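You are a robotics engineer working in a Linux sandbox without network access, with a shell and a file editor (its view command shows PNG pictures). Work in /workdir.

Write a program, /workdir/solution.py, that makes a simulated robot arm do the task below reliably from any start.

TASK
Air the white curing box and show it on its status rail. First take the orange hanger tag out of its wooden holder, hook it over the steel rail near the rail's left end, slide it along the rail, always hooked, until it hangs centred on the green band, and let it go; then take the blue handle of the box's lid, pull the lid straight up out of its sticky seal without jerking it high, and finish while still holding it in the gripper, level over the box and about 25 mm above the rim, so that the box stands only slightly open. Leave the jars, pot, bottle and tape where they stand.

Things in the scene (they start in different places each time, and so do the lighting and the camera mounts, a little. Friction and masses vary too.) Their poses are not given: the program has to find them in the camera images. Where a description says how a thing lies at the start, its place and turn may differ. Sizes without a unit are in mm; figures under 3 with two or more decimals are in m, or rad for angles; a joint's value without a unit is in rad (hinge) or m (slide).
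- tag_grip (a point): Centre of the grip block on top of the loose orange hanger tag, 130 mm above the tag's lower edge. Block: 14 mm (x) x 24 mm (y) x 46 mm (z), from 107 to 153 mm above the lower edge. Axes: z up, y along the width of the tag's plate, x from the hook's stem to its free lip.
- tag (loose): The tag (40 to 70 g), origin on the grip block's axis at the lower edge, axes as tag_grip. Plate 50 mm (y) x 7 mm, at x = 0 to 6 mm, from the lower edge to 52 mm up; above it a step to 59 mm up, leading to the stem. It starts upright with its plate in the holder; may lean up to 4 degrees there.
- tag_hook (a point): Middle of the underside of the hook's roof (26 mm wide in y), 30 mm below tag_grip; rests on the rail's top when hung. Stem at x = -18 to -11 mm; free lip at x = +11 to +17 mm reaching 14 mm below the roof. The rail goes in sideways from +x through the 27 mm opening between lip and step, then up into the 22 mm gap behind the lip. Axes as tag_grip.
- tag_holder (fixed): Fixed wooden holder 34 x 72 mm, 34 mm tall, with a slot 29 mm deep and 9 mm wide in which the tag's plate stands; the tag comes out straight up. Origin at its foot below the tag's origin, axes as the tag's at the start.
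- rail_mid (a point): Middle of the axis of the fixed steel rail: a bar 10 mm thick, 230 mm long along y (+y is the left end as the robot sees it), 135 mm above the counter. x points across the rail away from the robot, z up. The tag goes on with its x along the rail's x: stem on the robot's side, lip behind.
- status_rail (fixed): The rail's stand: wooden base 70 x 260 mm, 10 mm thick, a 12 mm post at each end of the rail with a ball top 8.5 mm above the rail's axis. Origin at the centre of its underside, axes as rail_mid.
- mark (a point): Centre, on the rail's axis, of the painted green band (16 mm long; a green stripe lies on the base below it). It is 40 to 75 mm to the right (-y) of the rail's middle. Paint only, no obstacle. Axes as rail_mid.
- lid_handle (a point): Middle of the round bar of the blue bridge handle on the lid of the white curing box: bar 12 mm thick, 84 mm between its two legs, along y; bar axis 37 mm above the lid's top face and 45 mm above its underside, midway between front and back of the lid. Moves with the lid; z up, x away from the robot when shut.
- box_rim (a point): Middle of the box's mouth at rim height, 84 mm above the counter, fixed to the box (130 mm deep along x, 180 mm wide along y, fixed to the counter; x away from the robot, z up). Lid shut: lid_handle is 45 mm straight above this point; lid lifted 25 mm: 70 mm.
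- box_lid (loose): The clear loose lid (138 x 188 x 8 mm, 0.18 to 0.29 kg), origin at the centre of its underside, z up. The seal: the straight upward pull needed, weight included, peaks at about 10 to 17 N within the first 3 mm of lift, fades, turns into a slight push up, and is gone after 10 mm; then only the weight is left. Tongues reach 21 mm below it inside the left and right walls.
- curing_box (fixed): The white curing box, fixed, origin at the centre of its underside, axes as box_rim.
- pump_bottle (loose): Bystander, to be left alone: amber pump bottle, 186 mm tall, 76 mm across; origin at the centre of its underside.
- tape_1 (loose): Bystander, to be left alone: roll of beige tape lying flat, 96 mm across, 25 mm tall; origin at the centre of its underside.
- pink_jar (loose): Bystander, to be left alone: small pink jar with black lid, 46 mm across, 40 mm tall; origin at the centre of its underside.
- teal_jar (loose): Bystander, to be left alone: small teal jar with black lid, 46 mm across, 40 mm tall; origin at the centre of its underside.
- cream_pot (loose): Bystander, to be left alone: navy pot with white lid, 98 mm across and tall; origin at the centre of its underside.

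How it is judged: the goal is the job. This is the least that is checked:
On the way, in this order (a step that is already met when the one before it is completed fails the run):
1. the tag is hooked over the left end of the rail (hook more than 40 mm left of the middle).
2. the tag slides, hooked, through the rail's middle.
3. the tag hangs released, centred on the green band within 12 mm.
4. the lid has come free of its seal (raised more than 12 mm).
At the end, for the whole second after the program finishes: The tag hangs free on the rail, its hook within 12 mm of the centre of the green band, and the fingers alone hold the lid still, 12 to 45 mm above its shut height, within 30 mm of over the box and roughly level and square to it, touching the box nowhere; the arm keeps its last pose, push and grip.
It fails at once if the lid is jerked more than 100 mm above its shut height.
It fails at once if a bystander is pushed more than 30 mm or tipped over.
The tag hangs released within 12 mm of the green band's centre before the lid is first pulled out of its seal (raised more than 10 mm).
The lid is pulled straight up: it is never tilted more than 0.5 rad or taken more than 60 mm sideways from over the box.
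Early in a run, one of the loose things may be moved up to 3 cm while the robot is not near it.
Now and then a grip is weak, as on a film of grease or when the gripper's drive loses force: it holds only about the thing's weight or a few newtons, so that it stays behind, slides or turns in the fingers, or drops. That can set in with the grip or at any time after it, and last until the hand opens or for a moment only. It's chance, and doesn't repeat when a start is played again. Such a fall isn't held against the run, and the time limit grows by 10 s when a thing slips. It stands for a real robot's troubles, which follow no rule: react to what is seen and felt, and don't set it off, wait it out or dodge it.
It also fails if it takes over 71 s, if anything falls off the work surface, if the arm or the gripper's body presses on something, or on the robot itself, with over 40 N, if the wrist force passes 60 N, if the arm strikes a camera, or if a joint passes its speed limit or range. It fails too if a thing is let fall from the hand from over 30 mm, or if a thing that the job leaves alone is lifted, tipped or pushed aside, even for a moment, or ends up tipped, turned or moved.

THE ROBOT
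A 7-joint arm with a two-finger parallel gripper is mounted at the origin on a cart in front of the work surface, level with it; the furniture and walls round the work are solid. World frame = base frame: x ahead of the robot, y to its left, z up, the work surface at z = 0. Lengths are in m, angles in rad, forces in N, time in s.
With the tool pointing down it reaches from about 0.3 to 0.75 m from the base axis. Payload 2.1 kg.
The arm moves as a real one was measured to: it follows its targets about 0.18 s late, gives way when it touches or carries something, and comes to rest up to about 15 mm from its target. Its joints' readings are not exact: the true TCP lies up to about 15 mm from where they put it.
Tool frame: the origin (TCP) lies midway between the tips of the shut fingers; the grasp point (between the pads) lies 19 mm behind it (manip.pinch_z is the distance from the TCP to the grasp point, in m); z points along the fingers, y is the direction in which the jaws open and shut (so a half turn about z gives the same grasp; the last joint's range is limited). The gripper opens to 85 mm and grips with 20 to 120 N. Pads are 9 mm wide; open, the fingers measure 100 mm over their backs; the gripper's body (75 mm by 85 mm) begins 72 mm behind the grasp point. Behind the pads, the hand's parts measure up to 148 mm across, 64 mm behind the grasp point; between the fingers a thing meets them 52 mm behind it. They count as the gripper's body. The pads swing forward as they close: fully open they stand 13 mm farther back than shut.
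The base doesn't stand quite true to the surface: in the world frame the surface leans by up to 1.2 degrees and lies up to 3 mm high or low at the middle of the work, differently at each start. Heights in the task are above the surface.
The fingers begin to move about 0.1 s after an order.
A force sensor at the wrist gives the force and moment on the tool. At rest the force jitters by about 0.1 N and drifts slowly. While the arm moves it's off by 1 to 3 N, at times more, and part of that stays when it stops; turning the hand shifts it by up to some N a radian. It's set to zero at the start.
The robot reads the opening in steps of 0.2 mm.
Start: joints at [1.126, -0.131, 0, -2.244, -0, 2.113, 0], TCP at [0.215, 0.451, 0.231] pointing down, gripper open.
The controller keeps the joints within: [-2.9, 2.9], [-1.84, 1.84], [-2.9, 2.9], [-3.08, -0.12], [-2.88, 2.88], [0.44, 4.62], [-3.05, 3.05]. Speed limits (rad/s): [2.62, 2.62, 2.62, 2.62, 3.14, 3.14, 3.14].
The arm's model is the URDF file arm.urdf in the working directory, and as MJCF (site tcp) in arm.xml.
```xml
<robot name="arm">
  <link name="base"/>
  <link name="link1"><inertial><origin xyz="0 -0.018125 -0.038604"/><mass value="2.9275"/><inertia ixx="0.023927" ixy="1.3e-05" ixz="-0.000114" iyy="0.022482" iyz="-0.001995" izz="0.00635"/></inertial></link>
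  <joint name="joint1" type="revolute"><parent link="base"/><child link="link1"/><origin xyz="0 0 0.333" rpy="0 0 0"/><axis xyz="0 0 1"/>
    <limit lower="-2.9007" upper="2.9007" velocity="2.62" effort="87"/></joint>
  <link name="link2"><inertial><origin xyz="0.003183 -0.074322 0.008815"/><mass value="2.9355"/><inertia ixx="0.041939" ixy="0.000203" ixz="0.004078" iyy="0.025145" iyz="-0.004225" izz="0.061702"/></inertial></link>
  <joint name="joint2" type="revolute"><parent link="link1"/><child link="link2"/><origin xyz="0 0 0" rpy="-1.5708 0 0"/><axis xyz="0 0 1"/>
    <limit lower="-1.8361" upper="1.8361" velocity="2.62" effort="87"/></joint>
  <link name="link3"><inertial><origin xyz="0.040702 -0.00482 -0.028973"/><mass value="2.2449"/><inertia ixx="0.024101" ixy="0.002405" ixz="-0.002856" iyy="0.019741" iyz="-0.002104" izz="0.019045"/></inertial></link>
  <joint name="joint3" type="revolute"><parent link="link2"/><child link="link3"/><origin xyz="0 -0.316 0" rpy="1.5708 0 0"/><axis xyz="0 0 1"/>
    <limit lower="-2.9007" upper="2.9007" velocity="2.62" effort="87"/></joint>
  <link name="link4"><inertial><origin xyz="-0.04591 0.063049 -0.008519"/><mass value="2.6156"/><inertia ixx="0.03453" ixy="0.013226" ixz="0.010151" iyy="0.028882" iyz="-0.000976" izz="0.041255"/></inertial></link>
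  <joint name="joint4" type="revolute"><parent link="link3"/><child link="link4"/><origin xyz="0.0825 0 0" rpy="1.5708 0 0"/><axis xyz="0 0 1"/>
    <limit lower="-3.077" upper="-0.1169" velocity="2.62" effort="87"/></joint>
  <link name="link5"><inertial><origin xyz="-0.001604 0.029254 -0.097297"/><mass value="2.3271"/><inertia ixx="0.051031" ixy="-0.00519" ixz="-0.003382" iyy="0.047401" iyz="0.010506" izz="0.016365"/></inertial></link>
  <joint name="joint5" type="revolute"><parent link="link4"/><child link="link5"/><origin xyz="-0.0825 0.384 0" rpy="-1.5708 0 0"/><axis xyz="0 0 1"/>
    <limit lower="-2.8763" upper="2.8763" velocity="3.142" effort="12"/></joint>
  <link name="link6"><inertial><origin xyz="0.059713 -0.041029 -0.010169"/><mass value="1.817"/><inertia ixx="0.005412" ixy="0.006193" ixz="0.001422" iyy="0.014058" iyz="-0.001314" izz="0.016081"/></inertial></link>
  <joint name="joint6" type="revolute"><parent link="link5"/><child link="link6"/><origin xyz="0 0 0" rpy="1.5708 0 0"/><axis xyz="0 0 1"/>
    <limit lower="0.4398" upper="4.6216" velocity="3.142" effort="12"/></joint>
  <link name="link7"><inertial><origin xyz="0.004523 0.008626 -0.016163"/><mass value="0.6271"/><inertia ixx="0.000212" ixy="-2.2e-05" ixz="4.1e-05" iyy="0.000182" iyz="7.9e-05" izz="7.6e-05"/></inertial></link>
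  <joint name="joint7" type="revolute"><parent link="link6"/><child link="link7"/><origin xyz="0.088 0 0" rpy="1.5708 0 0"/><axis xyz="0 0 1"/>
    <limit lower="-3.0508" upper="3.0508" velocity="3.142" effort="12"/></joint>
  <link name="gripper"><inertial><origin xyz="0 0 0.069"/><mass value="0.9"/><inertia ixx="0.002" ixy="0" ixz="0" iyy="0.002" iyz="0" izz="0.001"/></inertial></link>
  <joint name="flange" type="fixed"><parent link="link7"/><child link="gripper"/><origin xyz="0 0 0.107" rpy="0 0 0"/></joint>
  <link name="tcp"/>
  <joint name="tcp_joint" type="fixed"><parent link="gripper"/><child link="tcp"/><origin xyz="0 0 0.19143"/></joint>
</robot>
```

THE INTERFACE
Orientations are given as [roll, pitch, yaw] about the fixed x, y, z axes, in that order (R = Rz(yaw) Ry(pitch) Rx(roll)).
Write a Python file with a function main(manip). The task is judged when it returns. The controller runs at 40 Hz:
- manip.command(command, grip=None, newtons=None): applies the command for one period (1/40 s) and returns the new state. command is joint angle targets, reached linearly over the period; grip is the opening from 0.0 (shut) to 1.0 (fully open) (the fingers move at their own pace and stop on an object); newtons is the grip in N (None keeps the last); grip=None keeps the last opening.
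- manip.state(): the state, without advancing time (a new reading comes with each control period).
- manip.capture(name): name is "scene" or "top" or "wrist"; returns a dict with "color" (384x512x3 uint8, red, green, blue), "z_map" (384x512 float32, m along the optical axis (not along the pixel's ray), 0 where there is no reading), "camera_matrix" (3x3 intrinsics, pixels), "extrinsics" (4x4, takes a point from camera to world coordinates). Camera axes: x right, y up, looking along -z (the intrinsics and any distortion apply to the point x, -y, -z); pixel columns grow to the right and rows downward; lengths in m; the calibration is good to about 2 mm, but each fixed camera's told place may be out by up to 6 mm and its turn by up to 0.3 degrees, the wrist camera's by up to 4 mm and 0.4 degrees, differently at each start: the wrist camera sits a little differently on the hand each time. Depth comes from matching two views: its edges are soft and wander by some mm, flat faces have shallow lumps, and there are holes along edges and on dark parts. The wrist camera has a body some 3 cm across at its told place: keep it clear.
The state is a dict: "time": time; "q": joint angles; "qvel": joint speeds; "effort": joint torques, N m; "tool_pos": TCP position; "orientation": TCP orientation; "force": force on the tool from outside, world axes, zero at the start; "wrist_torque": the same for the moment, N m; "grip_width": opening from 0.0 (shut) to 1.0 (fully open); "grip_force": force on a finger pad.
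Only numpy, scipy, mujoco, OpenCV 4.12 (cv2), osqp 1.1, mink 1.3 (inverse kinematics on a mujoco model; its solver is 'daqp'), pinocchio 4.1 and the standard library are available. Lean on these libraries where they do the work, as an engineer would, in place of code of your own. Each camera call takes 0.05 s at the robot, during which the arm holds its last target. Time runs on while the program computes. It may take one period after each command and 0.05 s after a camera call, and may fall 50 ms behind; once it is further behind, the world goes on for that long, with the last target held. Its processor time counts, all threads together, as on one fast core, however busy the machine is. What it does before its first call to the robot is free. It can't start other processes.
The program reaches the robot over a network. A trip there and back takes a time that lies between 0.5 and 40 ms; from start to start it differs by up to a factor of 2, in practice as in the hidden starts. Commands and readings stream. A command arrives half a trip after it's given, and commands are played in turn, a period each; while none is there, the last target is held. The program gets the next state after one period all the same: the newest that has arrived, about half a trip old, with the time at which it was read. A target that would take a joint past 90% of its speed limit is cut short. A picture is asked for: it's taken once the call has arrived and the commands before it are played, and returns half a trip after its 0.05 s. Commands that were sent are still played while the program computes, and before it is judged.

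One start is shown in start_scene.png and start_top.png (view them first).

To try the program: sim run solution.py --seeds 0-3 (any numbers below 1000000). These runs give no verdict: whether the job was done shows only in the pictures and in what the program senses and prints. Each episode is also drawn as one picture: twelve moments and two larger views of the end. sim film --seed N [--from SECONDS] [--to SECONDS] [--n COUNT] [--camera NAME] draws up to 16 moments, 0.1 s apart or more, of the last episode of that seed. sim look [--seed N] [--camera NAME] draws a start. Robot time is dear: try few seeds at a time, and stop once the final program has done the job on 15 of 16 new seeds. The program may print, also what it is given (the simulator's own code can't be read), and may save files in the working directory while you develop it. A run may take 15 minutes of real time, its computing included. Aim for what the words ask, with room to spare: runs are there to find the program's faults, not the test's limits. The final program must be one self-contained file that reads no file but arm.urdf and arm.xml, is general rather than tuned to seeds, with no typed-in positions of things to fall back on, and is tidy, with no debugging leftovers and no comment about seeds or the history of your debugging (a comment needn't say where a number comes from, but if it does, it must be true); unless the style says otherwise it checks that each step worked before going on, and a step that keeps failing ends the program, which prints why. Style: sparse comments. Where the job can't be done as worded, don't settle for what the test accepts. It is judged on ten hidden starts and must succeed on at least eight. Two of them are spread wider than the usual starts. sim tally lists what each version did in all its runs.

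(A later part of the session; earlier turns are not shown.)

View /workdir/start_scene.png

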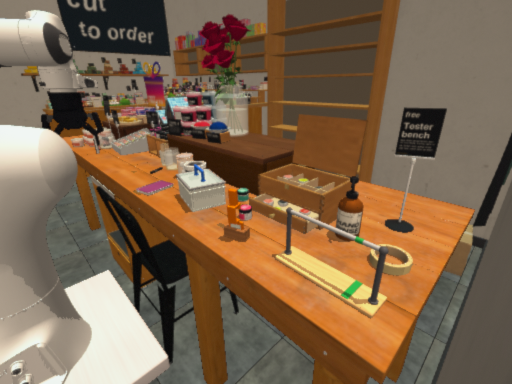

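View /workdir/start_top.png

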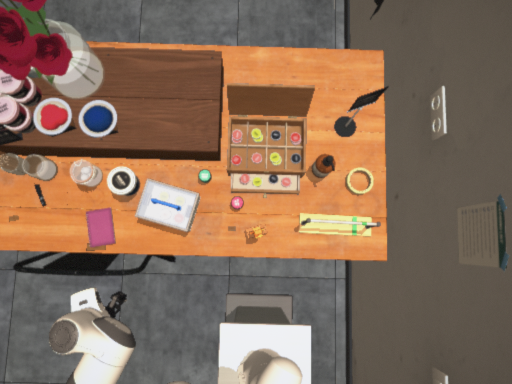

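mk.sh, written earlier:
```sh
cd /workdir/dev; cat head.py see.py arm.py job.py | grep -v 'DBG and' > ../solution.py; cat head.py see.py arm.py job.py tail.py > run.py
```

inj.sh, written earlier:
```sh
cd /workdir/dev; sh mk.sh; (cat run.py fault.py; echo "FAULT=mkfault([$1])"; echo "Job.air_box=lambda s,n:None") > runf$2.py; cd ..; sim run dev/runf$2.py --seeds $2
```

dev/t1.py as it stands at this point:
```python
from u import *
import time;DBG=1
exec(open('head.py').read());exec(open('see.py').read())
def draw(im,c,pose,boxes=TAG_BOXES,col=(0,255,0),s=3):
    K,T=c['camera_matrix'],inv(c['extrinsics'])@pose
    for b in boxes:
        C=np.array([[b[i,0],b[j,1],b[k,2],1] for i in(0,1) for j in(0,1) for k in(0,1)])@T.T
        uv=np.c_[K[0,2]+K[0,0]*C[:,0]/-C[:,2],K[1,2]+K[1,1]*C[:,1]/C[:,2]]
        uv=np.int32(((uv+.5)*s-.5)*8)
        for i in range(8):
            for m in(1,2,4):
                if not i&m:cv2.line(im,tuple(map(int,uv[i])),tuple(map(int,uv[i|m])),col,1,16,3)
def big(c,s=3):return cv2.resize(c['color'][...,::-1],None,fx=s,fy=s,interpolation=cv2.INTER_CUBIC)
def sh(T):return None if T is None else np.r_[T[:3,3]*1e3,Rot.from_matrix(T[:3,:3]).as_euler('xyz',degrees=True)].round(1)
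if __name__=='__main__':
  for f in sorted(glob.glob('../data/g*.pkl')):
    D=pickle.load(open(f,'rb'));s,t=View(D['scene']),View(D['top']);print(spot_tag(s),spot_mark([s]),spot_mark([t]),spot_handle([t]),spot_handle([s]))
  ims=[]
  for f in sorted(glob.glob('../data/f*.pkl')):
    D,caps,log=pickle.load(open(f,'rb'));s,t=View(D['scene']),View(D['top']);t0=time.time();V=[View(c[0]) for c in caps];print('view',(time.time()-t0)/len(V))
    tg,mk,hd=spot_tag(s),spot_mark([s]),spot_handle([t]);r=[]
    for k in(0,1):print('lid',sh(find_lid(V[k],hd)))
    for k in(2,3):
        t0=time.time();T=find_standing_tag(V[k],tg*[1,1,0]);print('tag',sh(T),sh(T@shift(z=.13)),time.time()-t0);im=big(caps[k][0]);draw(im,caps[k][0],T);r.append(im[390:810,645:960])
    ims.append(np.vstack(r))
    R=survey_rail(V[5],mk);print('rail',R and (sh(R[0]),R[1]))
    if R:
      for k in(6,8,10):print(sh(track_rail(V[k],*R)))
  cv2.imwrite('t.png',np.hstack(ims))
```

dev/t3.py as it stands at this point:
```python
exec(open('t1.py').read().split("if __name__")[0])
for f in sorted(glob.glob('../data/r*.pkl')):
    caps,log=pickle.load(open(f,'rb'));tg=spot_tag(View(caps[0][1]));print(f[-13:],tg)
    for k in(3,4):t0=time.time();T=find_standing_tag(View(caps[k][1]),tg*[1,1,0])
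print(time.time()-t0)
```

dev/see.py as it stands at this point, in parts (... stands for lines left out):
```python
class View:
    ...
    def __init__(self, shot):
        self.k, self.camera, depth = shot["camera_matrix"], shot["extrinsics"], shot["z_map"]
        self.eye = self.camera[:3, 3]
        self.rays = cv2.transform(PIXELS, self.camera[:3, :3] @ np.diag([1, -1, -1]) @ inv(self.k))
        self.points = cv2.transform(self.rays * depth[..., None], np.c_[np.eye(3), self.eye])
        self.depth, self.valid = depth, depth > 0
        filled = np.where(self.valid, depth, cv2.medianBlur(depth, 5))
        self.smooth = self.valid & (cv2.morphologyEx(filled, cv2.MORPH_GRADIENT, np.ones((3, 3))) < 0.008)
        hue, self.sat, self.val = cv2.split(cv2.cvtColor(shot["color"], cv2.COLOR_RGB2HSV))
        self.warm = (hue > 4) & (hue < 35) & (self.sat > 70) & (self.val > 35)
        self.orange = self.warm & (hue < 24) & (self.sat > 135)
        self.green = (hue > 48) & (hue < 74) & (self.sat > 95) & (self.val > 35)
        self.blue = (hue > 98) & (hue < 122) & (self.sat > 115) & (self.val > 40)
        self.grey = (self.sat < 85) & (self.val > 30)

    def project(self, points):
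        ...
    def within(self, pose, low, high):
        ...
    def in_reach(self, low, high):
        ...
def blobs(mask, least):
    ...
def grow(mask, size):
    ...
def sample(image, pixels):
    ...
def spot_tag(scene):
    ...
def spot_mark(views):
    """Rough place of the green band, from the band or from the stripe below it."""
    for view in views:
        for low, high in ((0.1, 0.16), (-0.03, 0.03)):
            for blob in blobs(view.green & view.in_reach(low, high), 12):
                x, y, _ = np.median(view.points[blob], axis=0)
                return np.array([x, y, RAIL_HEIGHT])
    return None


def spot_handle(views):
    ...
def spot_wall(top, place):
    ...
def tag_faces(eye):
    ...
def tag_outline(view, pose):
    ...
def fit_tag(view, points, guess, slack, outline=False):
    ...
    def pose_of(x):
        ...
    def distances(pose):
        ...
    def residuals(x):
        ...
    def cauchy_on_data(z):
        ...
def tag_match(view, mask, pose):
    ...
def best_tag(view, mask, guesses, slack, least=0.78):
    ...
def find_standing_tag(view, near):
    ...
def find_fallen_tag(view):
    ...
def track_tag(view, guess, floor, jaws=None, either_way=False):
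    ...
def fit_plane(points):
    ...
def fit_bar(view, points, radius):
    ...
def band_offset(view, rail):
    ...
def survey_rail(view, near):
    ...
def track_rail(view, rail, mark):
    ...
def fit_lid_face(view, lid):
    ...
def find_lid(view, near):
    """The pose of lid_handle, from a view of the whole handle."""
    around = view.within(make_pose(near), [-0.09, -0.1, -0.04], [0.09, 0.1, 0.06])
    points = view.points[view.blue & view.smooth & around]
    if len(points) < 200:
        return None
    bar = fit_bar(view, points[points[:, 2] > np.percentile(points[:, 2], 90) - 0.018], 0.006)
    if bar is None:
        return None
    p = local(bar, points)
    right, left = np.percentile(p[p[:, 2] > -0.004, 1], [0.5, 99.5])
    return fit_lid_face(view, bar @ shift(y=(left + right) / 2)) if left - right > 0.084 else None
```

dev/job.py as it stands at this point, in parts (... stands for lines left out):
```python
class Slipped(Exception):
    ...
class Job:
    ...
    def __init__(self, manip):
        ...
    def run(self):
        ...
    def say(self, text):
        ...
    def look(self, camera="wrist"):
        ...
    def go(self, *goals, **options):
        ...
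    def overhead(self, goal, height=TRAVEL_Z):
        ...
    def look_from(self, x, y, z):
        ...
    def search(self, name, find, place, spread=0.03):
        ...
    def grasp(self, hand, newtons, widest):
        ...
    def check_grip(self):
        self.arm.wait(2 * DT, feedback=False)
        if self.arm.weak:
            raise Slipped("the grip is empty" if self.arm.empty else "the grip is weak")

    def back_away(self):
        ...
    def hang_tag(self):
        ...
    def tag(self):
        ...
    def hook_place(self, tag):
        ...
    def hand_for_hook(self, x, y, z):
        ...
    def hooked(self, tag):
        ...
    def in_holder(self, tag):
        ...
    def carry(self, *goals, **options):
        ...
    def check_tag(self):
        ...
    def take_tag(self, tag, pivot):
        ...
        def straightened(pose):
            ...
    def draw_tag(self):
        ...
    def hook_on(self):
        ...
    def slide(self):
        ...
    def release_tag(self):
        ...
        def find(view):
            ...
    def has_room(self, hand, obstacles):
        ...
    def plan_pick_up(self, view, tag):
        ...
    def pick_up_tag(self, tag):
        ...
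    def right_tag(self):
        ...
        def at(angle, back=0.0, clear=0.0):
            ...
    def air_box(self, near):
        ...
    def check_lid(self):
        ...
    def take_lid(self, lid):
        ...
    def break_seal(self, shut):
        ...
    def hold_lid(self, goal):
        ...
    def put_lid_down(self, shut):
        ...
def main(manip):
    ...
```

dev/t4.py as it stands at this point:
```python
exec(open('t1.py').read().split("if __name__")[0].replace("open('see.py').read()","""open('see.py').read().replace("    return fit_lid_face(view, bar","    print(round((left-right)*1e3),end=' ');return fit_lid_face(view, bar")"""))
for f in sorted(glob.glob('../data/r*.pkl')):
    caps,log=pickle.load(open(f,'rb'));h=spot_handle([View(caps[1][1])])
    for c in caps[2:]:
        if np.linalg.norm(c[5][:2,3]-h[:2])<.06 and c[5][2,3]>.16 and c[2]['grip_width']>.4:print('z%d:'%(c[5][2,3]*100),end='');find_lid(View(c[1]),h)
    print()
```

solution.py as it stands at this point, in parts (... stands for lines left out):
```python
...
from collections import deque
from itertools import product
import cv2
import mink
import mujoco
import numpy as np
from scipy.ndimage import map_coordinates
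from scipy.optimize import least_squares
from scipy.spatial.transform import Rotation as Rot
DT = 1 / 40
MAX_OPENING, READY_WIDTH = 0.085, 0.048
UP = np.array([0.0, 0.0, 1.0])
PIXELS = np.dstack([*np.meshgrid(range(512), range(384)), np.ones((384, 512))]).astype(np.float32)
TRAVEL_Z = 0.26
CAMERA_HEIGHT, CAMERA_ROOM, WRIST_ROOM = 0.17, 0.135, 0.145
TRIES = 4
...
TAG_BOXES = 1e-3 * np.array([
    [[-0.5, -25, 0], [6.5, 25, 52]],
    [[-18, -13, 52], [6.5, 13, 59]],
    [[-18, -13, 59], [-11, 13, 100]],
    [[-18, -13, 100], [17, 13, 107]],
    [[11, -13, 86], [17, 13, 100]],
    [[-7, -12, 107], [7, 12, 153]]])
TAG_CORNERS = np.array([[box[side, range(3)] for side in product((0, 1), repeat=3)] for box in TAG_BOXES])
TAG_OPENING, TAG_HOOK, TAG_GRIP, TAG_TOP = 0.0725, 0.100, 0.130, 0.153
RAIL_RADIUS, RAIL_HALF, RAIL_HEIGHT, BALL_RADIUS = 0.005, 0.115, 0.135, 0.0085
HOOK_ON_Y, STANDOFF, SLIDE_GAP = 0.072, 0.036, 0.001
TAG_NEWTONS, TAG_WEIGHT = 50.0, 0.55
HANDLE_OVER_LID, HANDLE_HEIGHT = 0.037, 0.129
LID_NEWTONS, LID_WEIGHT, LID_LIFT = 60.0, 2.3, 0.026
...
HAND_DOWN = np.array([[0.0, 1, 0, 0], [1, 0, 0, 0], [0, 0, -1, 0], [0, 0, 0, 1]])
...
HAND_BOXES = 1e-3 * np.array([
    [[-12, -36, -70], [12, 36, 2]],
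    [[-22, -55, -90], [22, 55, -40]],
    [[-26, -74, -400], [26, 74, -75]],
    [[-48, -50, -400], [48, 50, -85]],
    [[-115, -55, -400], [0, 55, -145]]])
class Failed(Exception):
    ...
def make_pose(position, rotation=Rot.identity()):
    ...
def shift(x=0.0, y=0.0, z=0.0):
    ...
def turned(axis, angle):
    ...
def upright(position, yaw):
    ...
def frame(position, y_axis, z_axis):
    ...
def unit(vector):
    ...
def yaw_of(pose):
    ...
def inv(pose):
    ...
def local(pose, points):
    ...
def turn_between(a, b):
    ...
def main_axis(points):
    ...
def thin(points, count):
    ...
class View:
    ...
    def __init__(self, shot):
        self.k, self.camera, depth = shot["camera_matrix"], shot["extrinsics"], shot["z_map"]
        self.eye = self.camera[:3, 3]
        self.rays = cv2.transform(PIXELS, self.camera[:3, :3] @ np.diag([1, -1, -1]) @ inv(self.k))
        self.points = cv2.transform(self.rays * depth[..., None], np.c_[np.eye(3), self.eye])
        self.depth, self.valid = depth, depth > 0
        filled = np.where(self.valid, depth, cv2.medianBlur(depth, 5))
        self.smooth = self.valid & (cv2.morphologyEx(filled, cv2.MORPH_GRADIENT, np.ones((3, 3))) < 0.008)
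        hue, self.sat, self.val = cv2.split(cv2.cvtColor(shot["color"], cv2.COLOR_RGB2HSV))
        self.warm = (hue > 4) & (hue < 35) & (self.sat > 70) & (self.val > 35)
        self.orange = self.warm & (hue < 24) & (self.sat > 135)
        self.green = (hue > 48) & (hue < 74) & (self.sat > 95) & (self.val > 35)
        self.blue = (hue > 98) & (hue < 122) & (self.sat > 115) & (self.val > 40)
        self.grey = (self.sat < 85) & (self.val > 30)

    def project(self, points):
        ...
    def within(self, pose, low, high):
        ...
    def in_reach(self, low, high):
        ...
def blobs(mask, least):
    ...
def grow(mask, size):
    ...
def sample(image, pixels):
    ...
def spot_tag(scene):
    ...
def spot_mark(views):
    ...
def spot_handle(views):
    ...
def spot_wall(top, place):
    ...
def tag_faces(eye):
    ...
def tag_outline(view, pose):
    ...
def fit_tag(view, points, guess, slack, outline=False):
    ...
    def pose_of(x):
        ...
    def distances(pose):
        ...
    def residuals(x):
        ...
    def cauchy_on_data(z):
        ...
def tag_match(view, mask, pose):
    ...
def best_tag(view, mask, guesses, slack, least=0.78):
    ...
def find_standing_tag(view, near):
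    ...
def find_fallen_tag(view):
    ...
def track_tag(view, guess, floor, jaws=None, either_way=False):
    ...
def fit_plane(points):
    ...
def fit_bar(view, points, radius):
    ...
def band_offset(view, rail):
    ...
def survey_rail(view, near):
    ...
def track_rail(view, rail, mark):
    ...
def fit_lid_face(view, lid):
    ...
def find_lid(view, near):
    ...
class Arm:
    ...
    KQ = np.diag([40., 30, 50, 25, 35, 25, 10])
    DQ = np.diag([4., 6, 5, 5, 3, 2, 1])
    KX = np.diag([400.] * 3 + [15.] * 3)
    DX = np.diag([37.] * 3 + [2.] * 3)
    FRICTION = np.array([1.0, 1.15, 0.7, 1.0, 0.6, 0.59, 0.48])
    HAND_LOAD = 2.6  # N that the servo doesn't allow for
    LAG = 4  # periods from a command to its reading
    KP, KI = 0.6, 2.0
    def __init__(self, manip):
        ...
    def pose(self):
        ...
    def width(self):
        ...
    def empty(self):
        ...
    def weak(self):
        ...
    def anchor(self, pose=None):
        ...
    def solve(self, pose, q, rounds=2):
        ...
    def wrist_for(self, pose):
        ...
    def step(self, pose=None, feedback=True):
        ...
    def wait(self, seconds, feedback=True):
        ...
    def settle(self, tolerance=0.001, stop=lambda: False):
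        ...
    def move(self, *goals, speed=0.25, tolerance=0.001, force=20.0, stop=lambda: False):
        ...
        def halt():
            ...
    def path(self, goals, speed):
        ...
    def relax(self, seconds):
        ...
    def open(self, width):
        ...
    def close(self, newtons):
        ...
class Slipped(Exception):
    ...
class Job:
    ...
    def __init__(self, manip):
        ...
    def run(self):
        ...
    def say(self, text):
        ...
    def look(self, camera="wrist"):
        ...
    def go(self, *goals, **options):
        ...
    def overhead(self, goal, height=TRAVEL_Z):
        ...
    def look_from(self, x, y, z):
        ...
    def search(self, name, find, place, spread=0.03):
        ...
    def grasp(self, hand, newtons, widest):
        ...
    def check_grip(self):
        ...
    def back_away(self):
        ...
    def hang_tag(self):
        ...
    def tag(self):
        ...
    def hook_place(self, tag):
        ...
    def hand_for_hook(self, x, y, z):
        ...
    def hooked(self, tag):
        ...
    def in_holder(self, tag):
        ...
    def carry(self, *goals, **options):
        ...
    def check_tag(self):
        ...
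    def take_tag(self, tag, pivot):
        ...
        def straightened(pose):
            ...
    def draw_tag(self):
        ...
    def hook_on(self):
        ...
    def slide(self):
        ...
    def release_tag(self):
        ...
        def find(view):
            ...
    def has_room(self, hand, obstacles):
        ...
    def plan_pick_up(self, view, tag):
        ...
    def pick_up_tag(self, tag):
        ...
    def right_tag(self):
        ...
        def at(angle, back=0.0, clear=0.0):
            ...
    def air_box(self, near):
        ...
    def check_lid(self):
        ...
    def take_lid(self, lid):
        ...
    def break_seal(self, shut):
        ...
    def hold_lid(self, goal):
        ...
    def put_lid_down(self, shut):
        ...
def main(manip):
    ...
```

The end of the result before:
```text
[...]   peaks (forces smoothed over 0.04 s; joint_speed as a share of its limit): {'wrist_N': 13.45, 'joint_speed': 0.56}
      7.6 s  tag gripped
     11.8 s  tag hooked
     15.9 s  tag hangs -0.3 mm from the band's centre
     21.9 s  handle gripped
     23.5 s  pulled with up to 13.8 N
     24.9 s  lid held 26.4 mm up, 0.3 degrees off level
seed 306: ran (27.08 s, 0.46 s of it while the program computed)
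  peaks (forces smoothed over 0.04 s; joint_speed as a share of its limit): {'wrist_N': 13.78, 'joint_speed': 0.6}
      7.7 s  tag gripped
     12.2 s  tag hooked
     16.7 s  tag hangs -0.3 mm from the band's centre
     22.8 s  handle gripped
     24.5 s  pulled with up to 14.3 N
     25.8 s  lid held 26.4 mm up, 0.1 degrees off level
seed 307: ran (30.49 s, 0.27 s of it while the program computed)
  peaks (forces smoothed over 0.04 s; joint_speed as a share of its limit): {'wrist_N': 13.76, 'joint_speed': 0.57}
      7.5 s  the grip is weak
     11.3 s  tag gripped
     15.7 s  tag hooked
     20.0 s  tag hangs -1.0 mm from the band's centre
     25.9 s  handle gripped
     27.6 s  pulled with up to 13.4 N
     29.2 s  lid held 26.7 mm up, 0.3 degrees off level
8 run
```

```bash
cd /workdir/dev; grep -E "fallen|INJ" b.txt; (cat run.py; echo "def _h(s):s.arm.grip=.56
Job.hang_tag=_h
def _tl(s,l):raise Failed('ok')
Job.take_lid=_tl") > runl.py; cd ..; sim run dev/runl.py --seeds 301-302 | grep -E "^seed|pkl|Failed:"; cd dev; cat > t7.py <<'E'
exec(open('t1.py').read().split("if __name__")[0].replace("open('see.py').read()","""open('see.py').read().replace("    return fit_lid_face(view, bar","    print(round((left-right)*1e3),sh(bar),fit_lid_face(view,bar) is not None);return fit_lid_face(view, bar")"""));ALL=[]
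ims=[cv2.resize(pickle.load(open('../data/r219810557.pkl','rb'))[0][-1][1]['color'][...,::-1],(512,384))]
for f in sorted(glob.glob('../data/r*.pkl'))[-2:]:
    caps,log=pickle.load(open(f,'rb'));h=spot_handle([View(caps[1][1]),View(caps[0][1])]);print(h)
    for c in caps[4:]:
        v=View(c[1]);find_lid(v,h);im=c[1]['color'][...,::-1].copy();im[v.blue&v.smooth]=(255,0,255);ims.append(im)
ims+=[ims[0]*0]*8
cv2.imwrite('t.png',np.vstack([np.hstack(ims[:4]),np.hstack(ims[4:8])]))
E
python3 t7.py
```

View /workdir/dev/t.png

```text
        raise Failed("the tag has fallen where the hand can't reach it")
    program.Failed: the tag has fallen where the hand can't reach it
       INJECT 10.0083 1.7 [-34.27 282.31  21.29]
       fallen [ 435.7 -124.4   24.   -87.6  -32.1 -176.9] False
        raise Failed("the tag has fallen where the hand can't reach it")
    program.Failed: the tag has fallen where the hand can't reach it
seed 301: ran (10.57 s, 0.17 s of it while the program computed)
    program.Failed: the wrist camera can't find the lid's handle
    program.Failed: the wrist camera can't find the lid's handle
    /workdir/data/r220167795.pkl
seed 302: ran (9.87 s, 0.08 s of it while the program computed)
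    program.Failed: ok
    program.Failed: ok
    /workdir/data/r220165945.pkl
seed 301 drawn, picture: /workdir/pics/film_73_301.png
seed 302 drawn, picture: /workdir/pics/film_73_302.png
[0.5355 0.2988 0.129 ]
85 [544.  324.5 136.5   0.    0.  -20.1] True
[0.485  0.2754 0.129 ]
32 [493.5 261.8 134.2   0.8   0.  -15.6] True
36 [509.4 313.5 134.7   0.2   0.  -13.1] True
```

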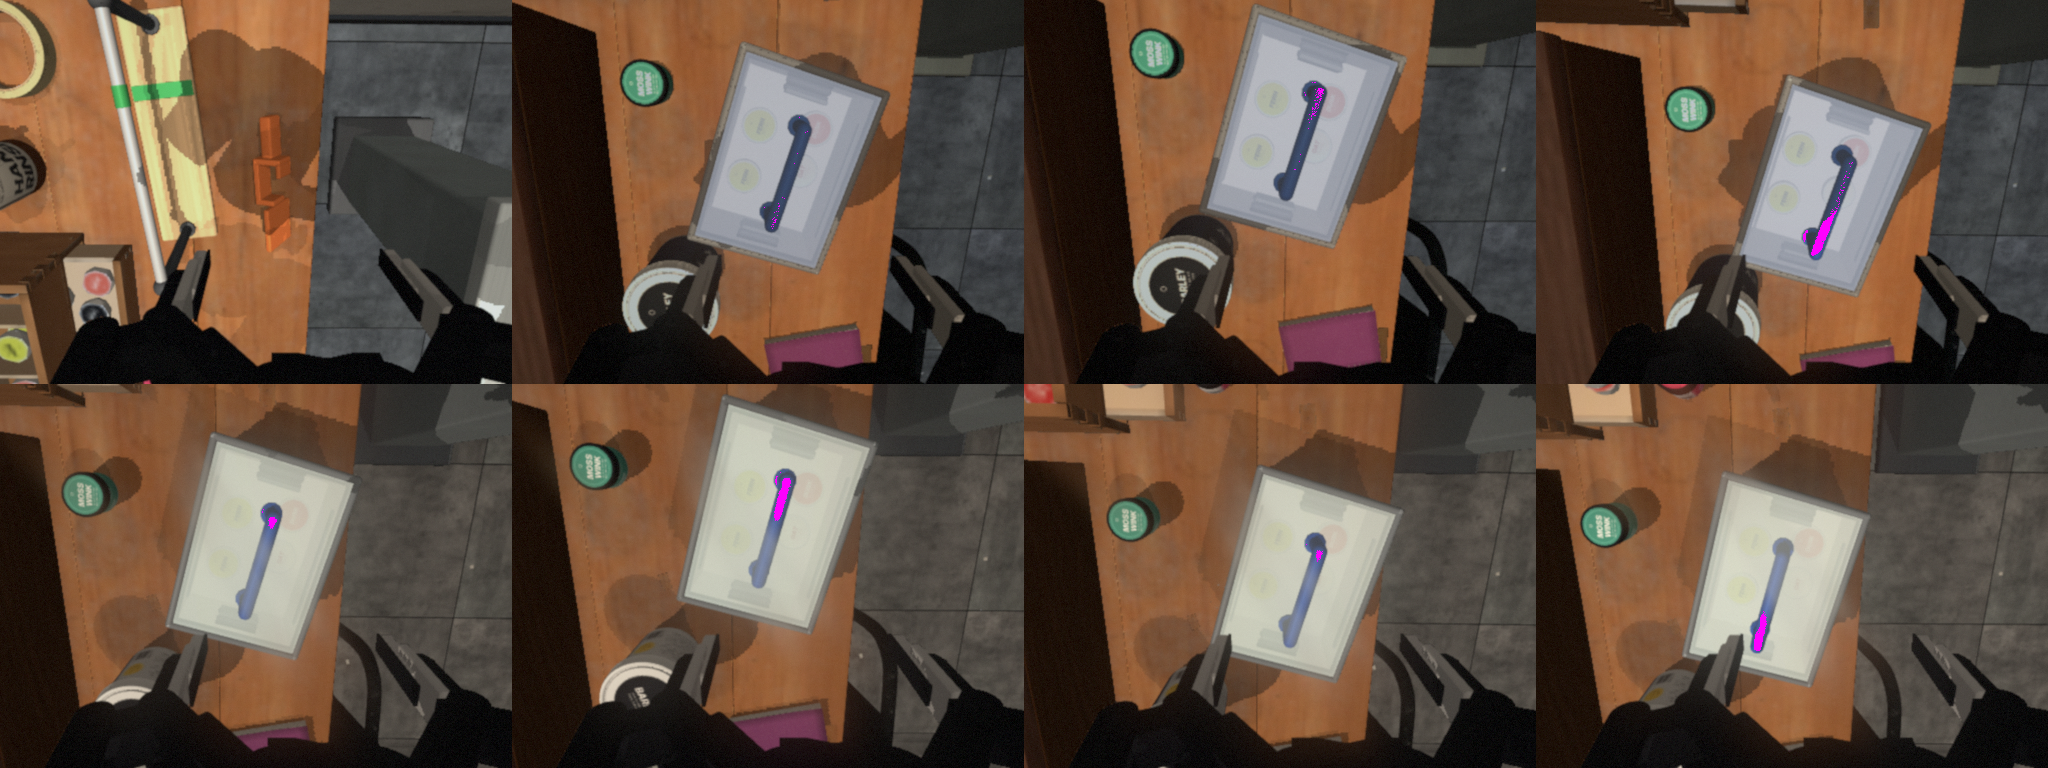

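```bash
cd /workdir/dev; python3 - <<'E'
def rep(s,a,b):
    assert s.count(a)==1,(s.count(a),a);return s.replace(a,b)
s=open('see.py').read()
a=s.index("    around = view.within(make_pose(near), [-0.09");b=s.index("    bar = fit_bar(view, points[points")
s=s[:a]+'''    middle = view.points[view.within(make_pose(near), [-0.05, -0.05, -0.07], [0.05, 0.05, 0.03])]
    if len(middle) < 500:
        return None
    face = make_pose([*near[:2], np.median(middle[:, 2])])
    points = view.points[view.bluish & view.smooth & view.within(face, [-0.09, -0.1, 0.02], [0.09, 0.1, 0.065])]
    if len(points) < 200:
        return None
'''+s[b:]
s=rep(s,"        self.blue = (hue > 98) & (hue < 122) & (self.sat > 115) & (self.val > 40)\n","        self.bluish = (hue > 95) & (hue < 128) & (self.sat > 35) & (self.val > 25)\n        self.blue = self.bluish & (self.sat > 85)\n")
s=rep(s,"(hue > 48) & (hue < 74) & (self.sat > 95)","(hue > 48) & (hue < 76) & (self.sat > 60)")
s=rep(s,"blobs(view.green & view.in_reach(low, high), 12)","blobs(view.green & (view.sat > 95) & view.in_reach(low, high), 12)")
s=rep(s,"left - right > 0.084 ","left - right > 0.082 ")
open('see.py','w').write(s)
s=open('job.py').read()
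s=rep(s,'''            raise Slipped("the grip is empty" if self.arm.empty else "the grip is weak")''','''            force = self.arm.state["grip_force"]
            raise Slipped("the grip is empty" if self.arm.empty else f"the grip is weak ({force:.0f} N)")''')
open('job.py','w').write(s)
E
cat > t8.py <<'E'
exec(open('t1.py').read().split("if __name__")[0].replace("DBG=1","DBG=0").replace("open('see.py').read()","""open('see.py').read().replace("    return fit_lid_face(view, bar","    print(round((left-right)*1e3),end=' ');return fit_lid_face(view, bar")"""))
for f in sorted(glob.glob('../data/r*.pkl')):
    caps,log=pickle.load(open(f,'rb'));sc,tp=View(caps[0][1]),View(caps[1][1]);h=spot_handle([tp]);mk=spot_mark([sc]);mt=spot_mark([tp])
    v=View(caps[2][1]);R=survey_rail(v,mk);g=v.green&v.within(R[0],[-.008,-.2,-.008],[.008,.2,.012])
    w=View(caps[3][1]);tg=spot_tag(sc);k=w.warm&w.smooth&w.within(make_pose(tg*[1,1,0]),[-.05,-.05,.09],[.05,.05,.19])
    hb=tp.blue&(np.linalg.norm(tp.points[...,:2]-h[:2],axis=-1)<.06)
    print(h[:2].round(2),mk[:2].round(2),mt is not None and mt[:2].round(2),'mark %.1f'%(R[1]*1e3),'gsat',np.percentile(v.sat[g],[20,50]),'tagsat',np.percentile(w.sat[k],[10,50]),'hsat',np.median(tp.sat[hb]),end=' | ')
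    for c in caps[2:]:
        if np.linalg.norm(c[5][:2,3]-h[:2])<.07 and c[5][2,3]>.16 and c[2]['grip_width']>.4:
            if find_lid(View(c[1]),h) is None:print('X',end=' ')
    print()
E
python3 t8.py
```

```text
[0.58 0.33] [ 0.53 -0.34] [ 0.51 -0.34] mark -59.0 gsat [137.4 144. ] tagsat [170. 180.] hsat 150.5 | 
[0.46 0.27] [ 0.62 -0.36] [ 0.6  -0.35] mark -66.9 gsat [115. 118.] tagsat [181. 183.] hsat 149.5 | 
[0.52 0.33] [ 0.6  -0.27] [ 0.57 -0.28] mark -59.2 gsat [125. 128.] tagsat [185. 189.] hsat 152.0 | 87 91 
[0.5  0.35] [ 0.46 -0.29] [ 0.44 -0.29] mark -55.2 gsat [125. 137.] tagsat [162.  181.5] hsat 148.0 | 91 89 
[0.52 0.34] [ 0.45 -0.3 ] [ 0.43 -0.31] mark -43.3 gsat [126. 140.] tagsat [184. 188.] hsat 143.0 | 89 90 89 89 90 90 90 90 
[0.58 0.32] [ 0.47 -0.32] [ 0.46 -0.32] mark -56.0 gsat [135. 142.] tagsat [166. 175.] hsat 140.5 | 90 91 89 90 90 90 
[0.47 0.22] [ 0.5  -0.31] [ 0.49 -0.31] mark -54.2 gsat [134. 142.] tagsat [183. 190.] hsat 160.0 | 89 90 
[0.48 0.34] [ 0.55 -0.34] [ 0.53 -0.35] mark -56.0 gsat [135. 142.] tagsat [187. 189.] hsat 145.0 | 89 90 
[0.51 0.18] [ 0.49 -0.35] [ 0.47 -0.35] mark -72.2 gsat [110. 113.] tagsat [180. 184.] hsat 143.0 | 93 90 90 90 
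[0.49 0.38] [ 0.57 -0.26] [ 0.55 -0.27] mark -46.2 gsat [135. 142.] tagsat [168. 187.] hsat 141.0 | 91 89 
[0.48 0.38] [ 0.54 -0.31] [ 0.52 -0.31] mark -49.8 gsat [129. 138.] tagsat [177. 182.] hsat 124.5 | 89 90 
[0.56 0.28] [ 0.58 -0.3 ] [ 0.57 -0.31] mark -48.5 gsat [139. 142.] tagsat [182. 184.] hsat 157.5 | 66 X 88 
[0.58 0.36] [ 0.57 -0.34] [ 0.56 -0.34] mark -68.9 gsat [128. 140.] tagsat [165.7 185. ] hsat 147.0 | 89 90 
[0.54 0.27] [ 0.49 -0.28] [ 0.48 -0.28] mark -69.0 gsat [113. 119.] tagsat [180. 184.] hsat 132.0 | 89 89 
[0.51 0.36] [ 0.51 -0.3 ] [ 0.49 -0.29] mark -38.3 gsat [132. 140.] tagsat [171. 177.] hsat 122.5 | 
[0.46 0.3 ] [ 0.57 -0.25] [ 0.55 -0.26] mark -68.4 gsat [133. 140.] tagsat [174. 184.] hsat 151.0 | 
[0.52 0.31] [ 0.49 -0.32] [ 0.47 -0.33] mark -58.8 gsat [128. 141.] tagsat [181. 187.] hsat 123.0 | 88 90 
[0.52 0.36] [ 0.51 -0.32] [ 0.49 -0.32] mark -45.7 gsat [132. 141.] tagsat [174. 181.] hsat 156.0 | 
[0.49 0.31] [ 0.56 -0.29] [ 0.54 -0.29] mark -45.1 gsat [142. 147.] tagsat [166. 186.] hsat 144.0 | 
[0.46 0.34] [ 0.46 -0.28] [ 0.44 -0.28] mark -59.5 gsat [129. 140.] tagsat [177. 182.] hsat 150.0 | 
[0.56 0.29] [ 0.44 -0.27] [ 0.41 -0.28] mark -38.0 gsat [130. 140.] tagsat [184. 187.] hsat 127.0 | 
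[0.5  0.27] [ 0.46 -0.31] [ 0.45 -0.31] mark -42.6 gsat [135. 142.] tagsat [183. 186.] hsat 153.0 | 
[0.55 0.28] [ 0.47 -0.32] [ 0.44 -0.32] mark -38.2 gsat [132.6 141. ] tagsat [189. 194.] hsat 151.0 | 88 88 90 89 
[0.54 0.33] [ 0.44 -0.33] [ 0.42 -0.31] mark -55.2 gsat [105. 106.] tagsat [165. 173.] hsat 145.5 | 87 87 88 
[0.47 0.23] [ 0.5  -0.32] [ 0.47 -0.32] mark -54.3 gsat [107. 110.] tagsat [179. 184.] hsat 153.0 | 89 88 89 90 
[0.49 0.31] [ 0.56 -0.29] [ 0.54 -0.29] mark -45.1 gsat [142. 147.] tagsat [155. 169.] hsat 144.0 | 
[0.54 0.3 ] [ 0.56 -0.29] [ 0.56 -0.3 ] mark -48.2 gsat [112. 119.] tagsat [186. 189.] hsat 141.0 | 88 88 88 
[0.49 0.28] [ 0.51 -0.3 ] [ 0.49 -0.31] mark -53.0 gsat [106. 108.] tagsat [176. 179.] hsat 151.0 | 89 88 88 87
```

```bash
cd /workdir/dev; sed -i 's/(hue < 24) \& (self.sat > 135)/(hue < 24) \& (self.sat > 115)/' see.py; sh mk.sh; grep -n "self.orange =" ../solution.py; sh inj.sh 2.5 21 | grep -vE "^       (held|match|released)"; cd ..; sim run solution.py --seeds 400-407 > dev/f1.txt; grep -vE "drawn|printed|rail found" dev/f1.txt
```

```text
124:        self.orange = self.warm & (hue < 24) & (self.sat > 115)
seed 21: ran (40.45 s, 1.3 s of it while the program computed)
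  peaks (forces smoothed over 0.04 s; joint_speed as a share of its limit): {'wrist_N': 6.42, 'joint_speed': 0.6}
  printed:
       wall -0.4890472 [ 0.51 -0.3   0.14] 0.0
      3.2 s  rail found, band 38 mm right of its middle
      7.8 s  tag gripped
       INJECT 10.3 2.5 [-38.18  70.9   23.29]
     11.2 s  the tag has left the fingers
     12.5 s  looking for the tag
       fallen [ 480.9 -310.5   30.3  -45.5  -87.8   59.5] False
       grasp 0.136 0 [ 349.  -343.6   17.  -178.4    0.  -166. ] [ 0.28 -0.28  0.31]
     22.1 s  fallen tag gripped
     31.4 s  tag upright again
     34.9 s  tag hooked
     39.1 s  tag hangs -0.5 mm from the band's centre
    /workdir/data/r220353278.pkl
seed 21 drawn, picture: /workdir/pics/film_74_21.png
1 run
seed 400: ran (26.87 s, 0.36 s of it while the program computed)
  peaks (forces smoothed over 0.04 s; joint_speed as a share of its limit): {'wrist_N': 14.29, 'joint_speed': 0.56}
      8.2 s  tag gripped
     12.5 s  tag hooked
     16.6 s  tag hangs -2.1 mm from the band's centre
     22.4 s  handle gripped
     24.2 s  pulled with up to 14.9 N
     25.5 s  lid held 26.1 mm up, 0.2 degrees off level
seed 401: ran (32.85 s, 0.35 s of it while the program computed)
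  peaks (forces smoothed over 0.04 s; joint_speed as a share of its limit): {'wrist_N': 13.98, 'joint_speed': 0.6}
      7.6 s  the grip is weak (13 N)
     11.6 s  tag gripped
     16.1 s  tag hooked
     20.4 s  tag hangs -0.5 mm from the band's centre
     26.3 s  handle gripped
     28.0 s  pulled with up to 14.1 N
     31.5 s  lid held 25.6 mm up, 0.1 degrees off level
seed 402: ran (31.05 s, 0.46 s of it while the program computed)
  peaks (forces smoothed over 0.04 s; joint_speed as a share of its limit): {'wrist_N': 14.39, 'joint_speed': 0.56}
      7.9 s  the grip is weak (10 N)
     11.8 s  tag gripped
     16.5 s  tag hooked
     20.7 s  tag hangs -1.3 mm from the band's centre
     26.6 s  handle gripped
     28.4 s  pulled with up to 15.3 N
     29.7 s  lid held 25.8 mm up, 0.1 degrees off level
seed 403: ran (27.78 s, 0.36 s of it while the program computed)
  peaks (forces smoothed over 0.04 s; joint_speed as a share of its limit): {'wrist_N': 13.36, 'joint_speed': 0.56}
      8.2 s  tag gripped
     13.0 s  tag hooked
     17.4 s  tag hangs -3.0 mm from the band's centre
     23.3 s  handle gripped
     25.0 s  pulled with up to 14.0 N
     26.4 s  lid held 26.9 mm up, 0.4 degrees off level
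seed 404: ran (32.79 s, 0.53 s of it while the program computed)
  peaks (forces smoothed over 0.04 s; joint_speed as a share of its limit): {'wrist_N': 14.57, 'joint_speed': 0.61}
      7.9 s  tag gripped
      8.6 s  the grip is weak (4 N)
     13.2 s  tag gripped
     18.2 s  tag hooked
     22.5 s  tag hangs -0.5 mm from the band's centre
     28.4 s  handle gripped
     30.1 s  pulled with up to 13.6 N
     31.5 s  lid held 25.8 mm up, 0.8 degrees off level
seed 405: ran (27.02 s, 0.36 s of it while the program computed)
  peaks (forces smoothed over 0.04 s; joint_speed as a share of its limit): {'wrist_N': 14.39, 'joint_speed': 0.56}
      8.0 s  tag gripped
     12.2 s  tag hooked
     16.7 s  tag hangs -1.0 mm from the band's centre
     22.6 s  handle gripped
     24.3 s  pulled with up to 14.5 N
     25.7 s  lid held 25.9 mm up, 0.3 degrees off level
seed 406: ran (26.38 s, 0.38 s of it while the program computed)
  peaks (forces smoothed over 0.04 s; joint_speed as a share of its limit): {'wrist_N': 13.68, 'joint_speed': 0.61}
      7.5 s  tag gripped
     12.3 s  tag hooked
     16.5 s  tag hangs -1.2 mm from the band's centre
     22.1 s  handle gripped
     23.7 s  pulled with up to 14.5 N
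     25.1 s  lid held 26.6 mm up, 0.3 degrees off level
seed 407: ran (25.93 s, 0.28 s of it while the program computed)
  peaks (forces smoothed over 0.04 s; joint_speed as a share of its limit): {'wrist_N': 14.1, 'joint_speed': 0.55}
      7.5 s  tag gripped
     11.9 s  tag hooked
     15.8 s  tag hangs -1.4 mm from the band's centre
     21.5 s  handle gripped
     23.2 s  pulled with up to 14.1 N
     24.6 s  lid held 25.8 mm up, 0.6 degrees off level
8 run
```

```bash
cd /workdir; sim run solution.py --seeds 408-415 > dev/f2.txt; grep -vE "drawn|printed|rail found" dev/f2.txt; python3 - <<'E'
import cv2,glob,numpy as np
t=[]
for s in range(400,416):
    im=cv2.imread(sorted(glob.glob('pics/film_*_%d.png'%s))[-1])
    a=cv2.resize(im[500:650,985:1175],(456,360),interpolation=cv2.INTER_CUBIC)
    cv2.putText(a,str(s),(5,25),0,.8,(255,255,255),2);t.append(a)
cv2.imwrite('dev/e0.png',np.vstack([np.hstack(t[i:i+4]) for i in range(0,16,4)]))
E
sim tally solution.py | tail -8; grep -nE "DBG|seed|pickle|open\(\"" solution.py; wc -l solution.py
```

View /workdir/dev/e0.png

```text
seed 408: ran (27.43 s, 0.33 s of it while the program computed)
  peaks (forces smoothed over 0.04 s; joint_speed as a share of its limit): {'wrist_N': 13.54, 'joint_speed': 0.62}
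      7.9 s  tag gripped
     12.6 s  tag hooked
     17.2 s  tag hangs -0.3 mm from the band's centre
     23.1 s  handle gripped
     24.8 s  pulled with up to 13.1 N
     26.1 s  lid held 26.6 mm up, 0.4 degrees off level
seed 409: ran (26.32 s, 0.42 s of it while the program computed)
  peaks (forces smoothed over 0.04 s; joint_speed as a share of its limit): {'wrist_N': 13.6, 'joint_speed': 0.58}
      7.8 s  tag gripped
     12.0 s  tag hooked
     16.2 s  tag hangs -1.2 mm from the band's centre
     21.9 s  handle gripped
     23.7 s  pulled with up to 14.1 N
     25.0 s  lid held 26.8 mm up, 0.2 degrees off level
seed 410: ran (27.6 s, 0.34 s of it while the program computed)
  peaks (forces smoothed over 0.04 s; joint_speed as a share of its limit): {'wrist_N': 14.9, 'joint_speed': 0.61}
      7.9 s  tag gripped
     13.2 s  tag hooked
     17.4 s  tag hangs -0.7 mm from the band's centre
     23.1 s  handle gripped
     24.9 s  pulled with up to 14.7 N
     26.3 s  lid held 25.5 mm up, 0.2 degrees off level
seed 411: ran (26.52 s, 0.26 s of it while the program computed)
  peaks (forces smoothed over 0.04 s; joint_speed as a share of its limit): {'wrist_N': 14.32, 'joint_speed': 0.57}
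      7.7 s  tag gripped
     11.9 s  tag hooked
     16.3 s  tag hangs -0.0 mm from the band's centre
     22.1 s  handle gripped
     23.9 s  pulled with up to 14.5 N
     25.2 s  lid held 25.4 mm up, 0.3 degrees off level
seed 412: ran (34.37 s, 0.72 s of it while the program computed)
  peaks (forces smoothed over 0.04 s; joint_speed as a share of its limit): {'wrist_N': 14.06, 'joint_speed': 0.54}
      7.4 s  the grip is weak (17 N)
     11.6 s  the grip is weak (24 N)
     15.7 s  tag gripped
     19.7 s  tag hooked
     24.4 s  tag hangs -0.8 mm from the band's centre
     30.0 s  handle gripped
     31.7 s  pulled with up to 13.7 N
     33.0 s  lid held 25.9 mm up, 0.4 degrees off level
seed 413: ran (27.36 s, 0.38 s of it while the program computed)
  peaks (forces smoothed over 0.04 s; joint_speed as a share of its limit): {'wrist_N': 13.68, 'joint_speed': 0.54}
      7.6 s  tag gripped
     12.4 s  tag hooked
     17.3 s  tag hangs -1.3 mm from the band's centre
     23.0 s  handle gripped
     24.7 s  pulled with up to 13.9 N
     26.0 s  lid held 26.7 mm up, 0.3 degrees off level
seed 414: ran (26.91 s, 0.3 s of it while the program computed)
  peaks (forces smoothed over 0.04 s; joint_speed as a share of its limit): {'wrist_N': 14.59, 'joint_speed': 0.59}
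      7.8 s  tag gripped
     12.2 s  tag hooked
     16.9 s  tag hangs -0.5 mm from the band's centre
     22.6 s  handle gripped
     24.3 s  pulled with up to 14.5 N
     25.6 s  lid held 25.5 mm up, 0.4 degrees off level
seed 415: ran (26.77 s, 0.31 s of it while the program computed)
  peaks (forces smoothed over 0.04 s; joint_speed as a share of its limit): {'wrist_N': 14.19, 'joint_speed': 0.62}
      7.7 s  tag gripped
     12.3 s  tag hooked
     16.5 s  tag hangs -0.8 mm from the band's centre
     22.4 s  handle gripped
     24.1 s  pulled with up to 14.0 N
     25.4 s  lid held 26.3 mm up, 0.3 degrees off level
8 run
version 16, solution.py: 8 runs, on seeds 100-107; peak wrist force 15 N, highest fall 0 mm, largest shift of a thing to be left alone 0 mm
version 17, dev/runl.py: 2 runs, on seeds 103-104; peak wrist force 2 N, highest fall 0 mm, largest shift of a thing to be left alone 0 mm
version 18, solution.py: 17 runs, on seeds 104,200-215; peak wrist force 15 N, highest fall 0 mm, largest shift of a thing to be left alone 0 mm
version 19, dev/runf22.py: 1 runs, on seeds 22; peak wrist force 3 N, highest fall 43 mm, largest shift of a thing to be left alone 0 mm
version 20, solution.py: 9 runs, on seeds 210,300-307; peak wrist force 15 N, highest fall 0 mm, largest shift of a thing to be left alone 0 mm
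version 21, dev/runl.py: 2 runs, on seeds 301-302; peak wrist force 2 N, highest fall 0 mm, largest shift of a thing to be left alone 0 mm
version 22, dev/runf21.py: 1 runs, on seeds 21; peak wrist force 6 N, highest fall 37 mm, largest shift of a thing to be left alone 0 mm
version 23, solution.py as it stands: 16 runs, on seeds 400-415; peak wrist force 15 N, highest fall 0 mm, largest shift of a thing to be left alone 0 mm
1020 solution.py
```

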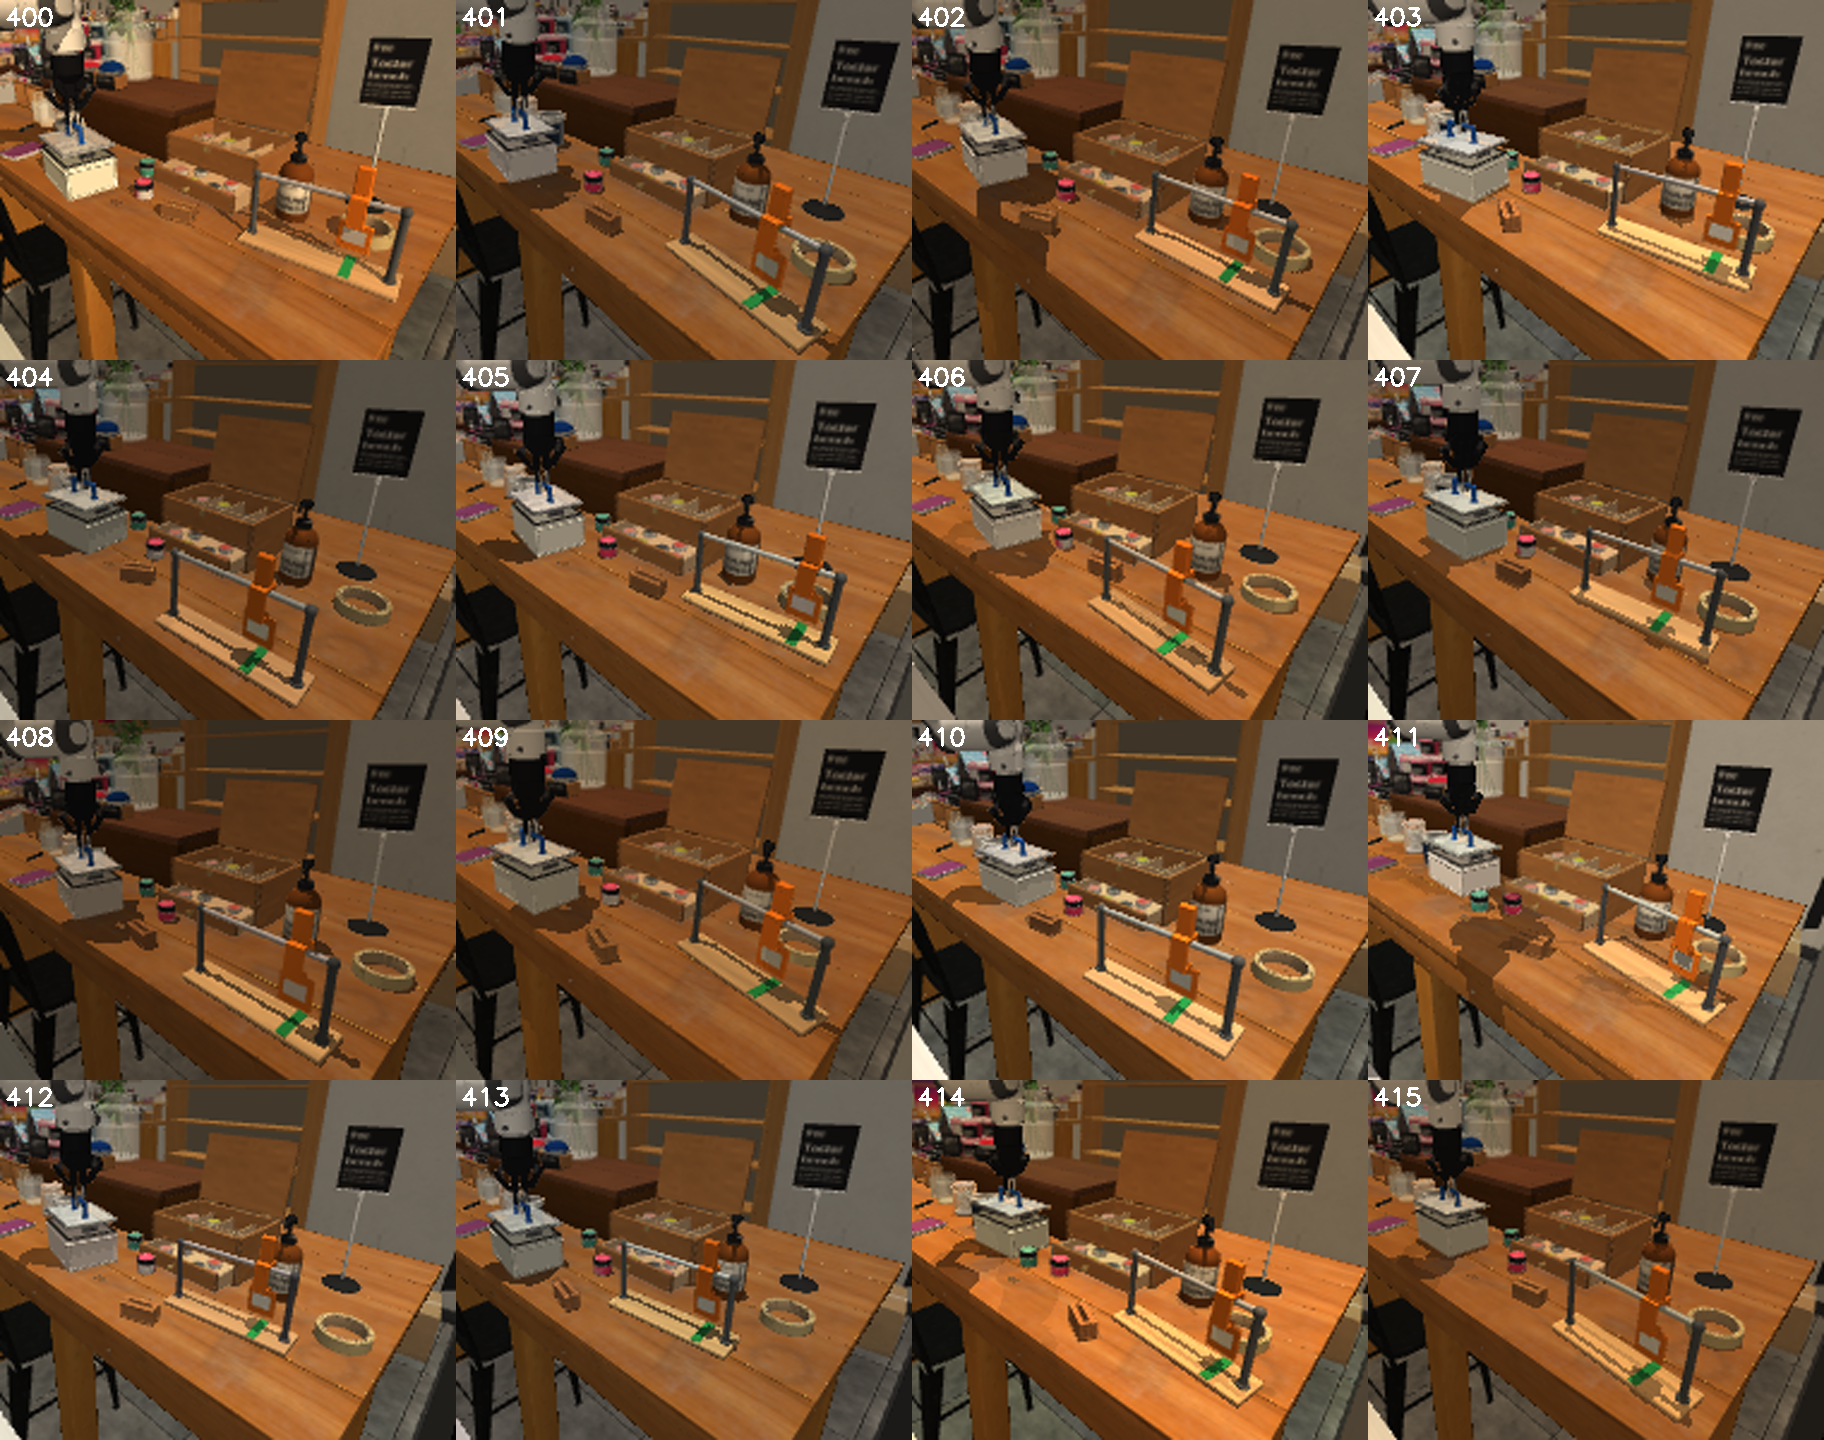

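```bash
cd /workdir; sim tally | cut -c1-220; rm -rf data
```

```text
versions 1-11: 30 runs
version 12, dev/runf28.py: 1 runs, on seeds 28; peak wrist force 3 N, highest fall 14 mm, largest shift of a thing to be left alone 0 mm
version 13, dev/runf26.py: 1 runs, on seeds 26; peak wrist force 2 N, highest fall 0 mm, largest shift of a thing to be left alone 0 mm
version 14, dev/runf27.py: 1 runs, on seeds 27; peak wrist force 3 N, highest fall 35 mm, largest shift of a thing to be left alone 0 mm
version 15, dev/runl.py: 1 runs, on seeds 29; peak wrist force 15 N, highest fall 11 mm, largest shift of a thing to be left alone 0 mm
version 16, solution.py: 8 runs, on seeds 100-107; peak wrist force 15 N, highest fall 0 mm, largest shift of a thing to be left alone 0 mm
version 17, dev/runl.py: 2 runs, on seeds 103-104; peak wrist force 2 N, highest fall 0 mm, largest shift of a thing to be left alone 0 mm
version 18, solution.py: 17 runs, on seeds 104,200-215; peak wrist force 15 N, highest fall 0 mm, largest shift of a thing to be left alone 0 mm
version 19, dev/runf22.py: 1 runs, on seeds 22; peak wrist force 3 N, highest fall 43 mm, largest shift of a thing to be left alone 0 mm
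version 20, solution.py: 9 runs, on seeds 210,300-307; peak wrist force 15 N, highest fall 0 mm, largest shift of a thing to be left alone 0 mm
version 21, dev/runl.py: 2 runs, on seeds 301-302; peak wrist force 2 N, highest fall 0 mm, largest shift of a thing to be left alone 0 mm
version 22, dev/runf21.py: 1 runs, on seeds 21; peak wrist force 6 N, highest fall 37 mm, largest shift of a thing to be left alone 0 mm
version 23, solution.py as it stands: 16 runs, on seeds 400-415; peak wrist force 15 N, highest fall 0 mm, largest shift of a thing to be left alone 0 mm
```

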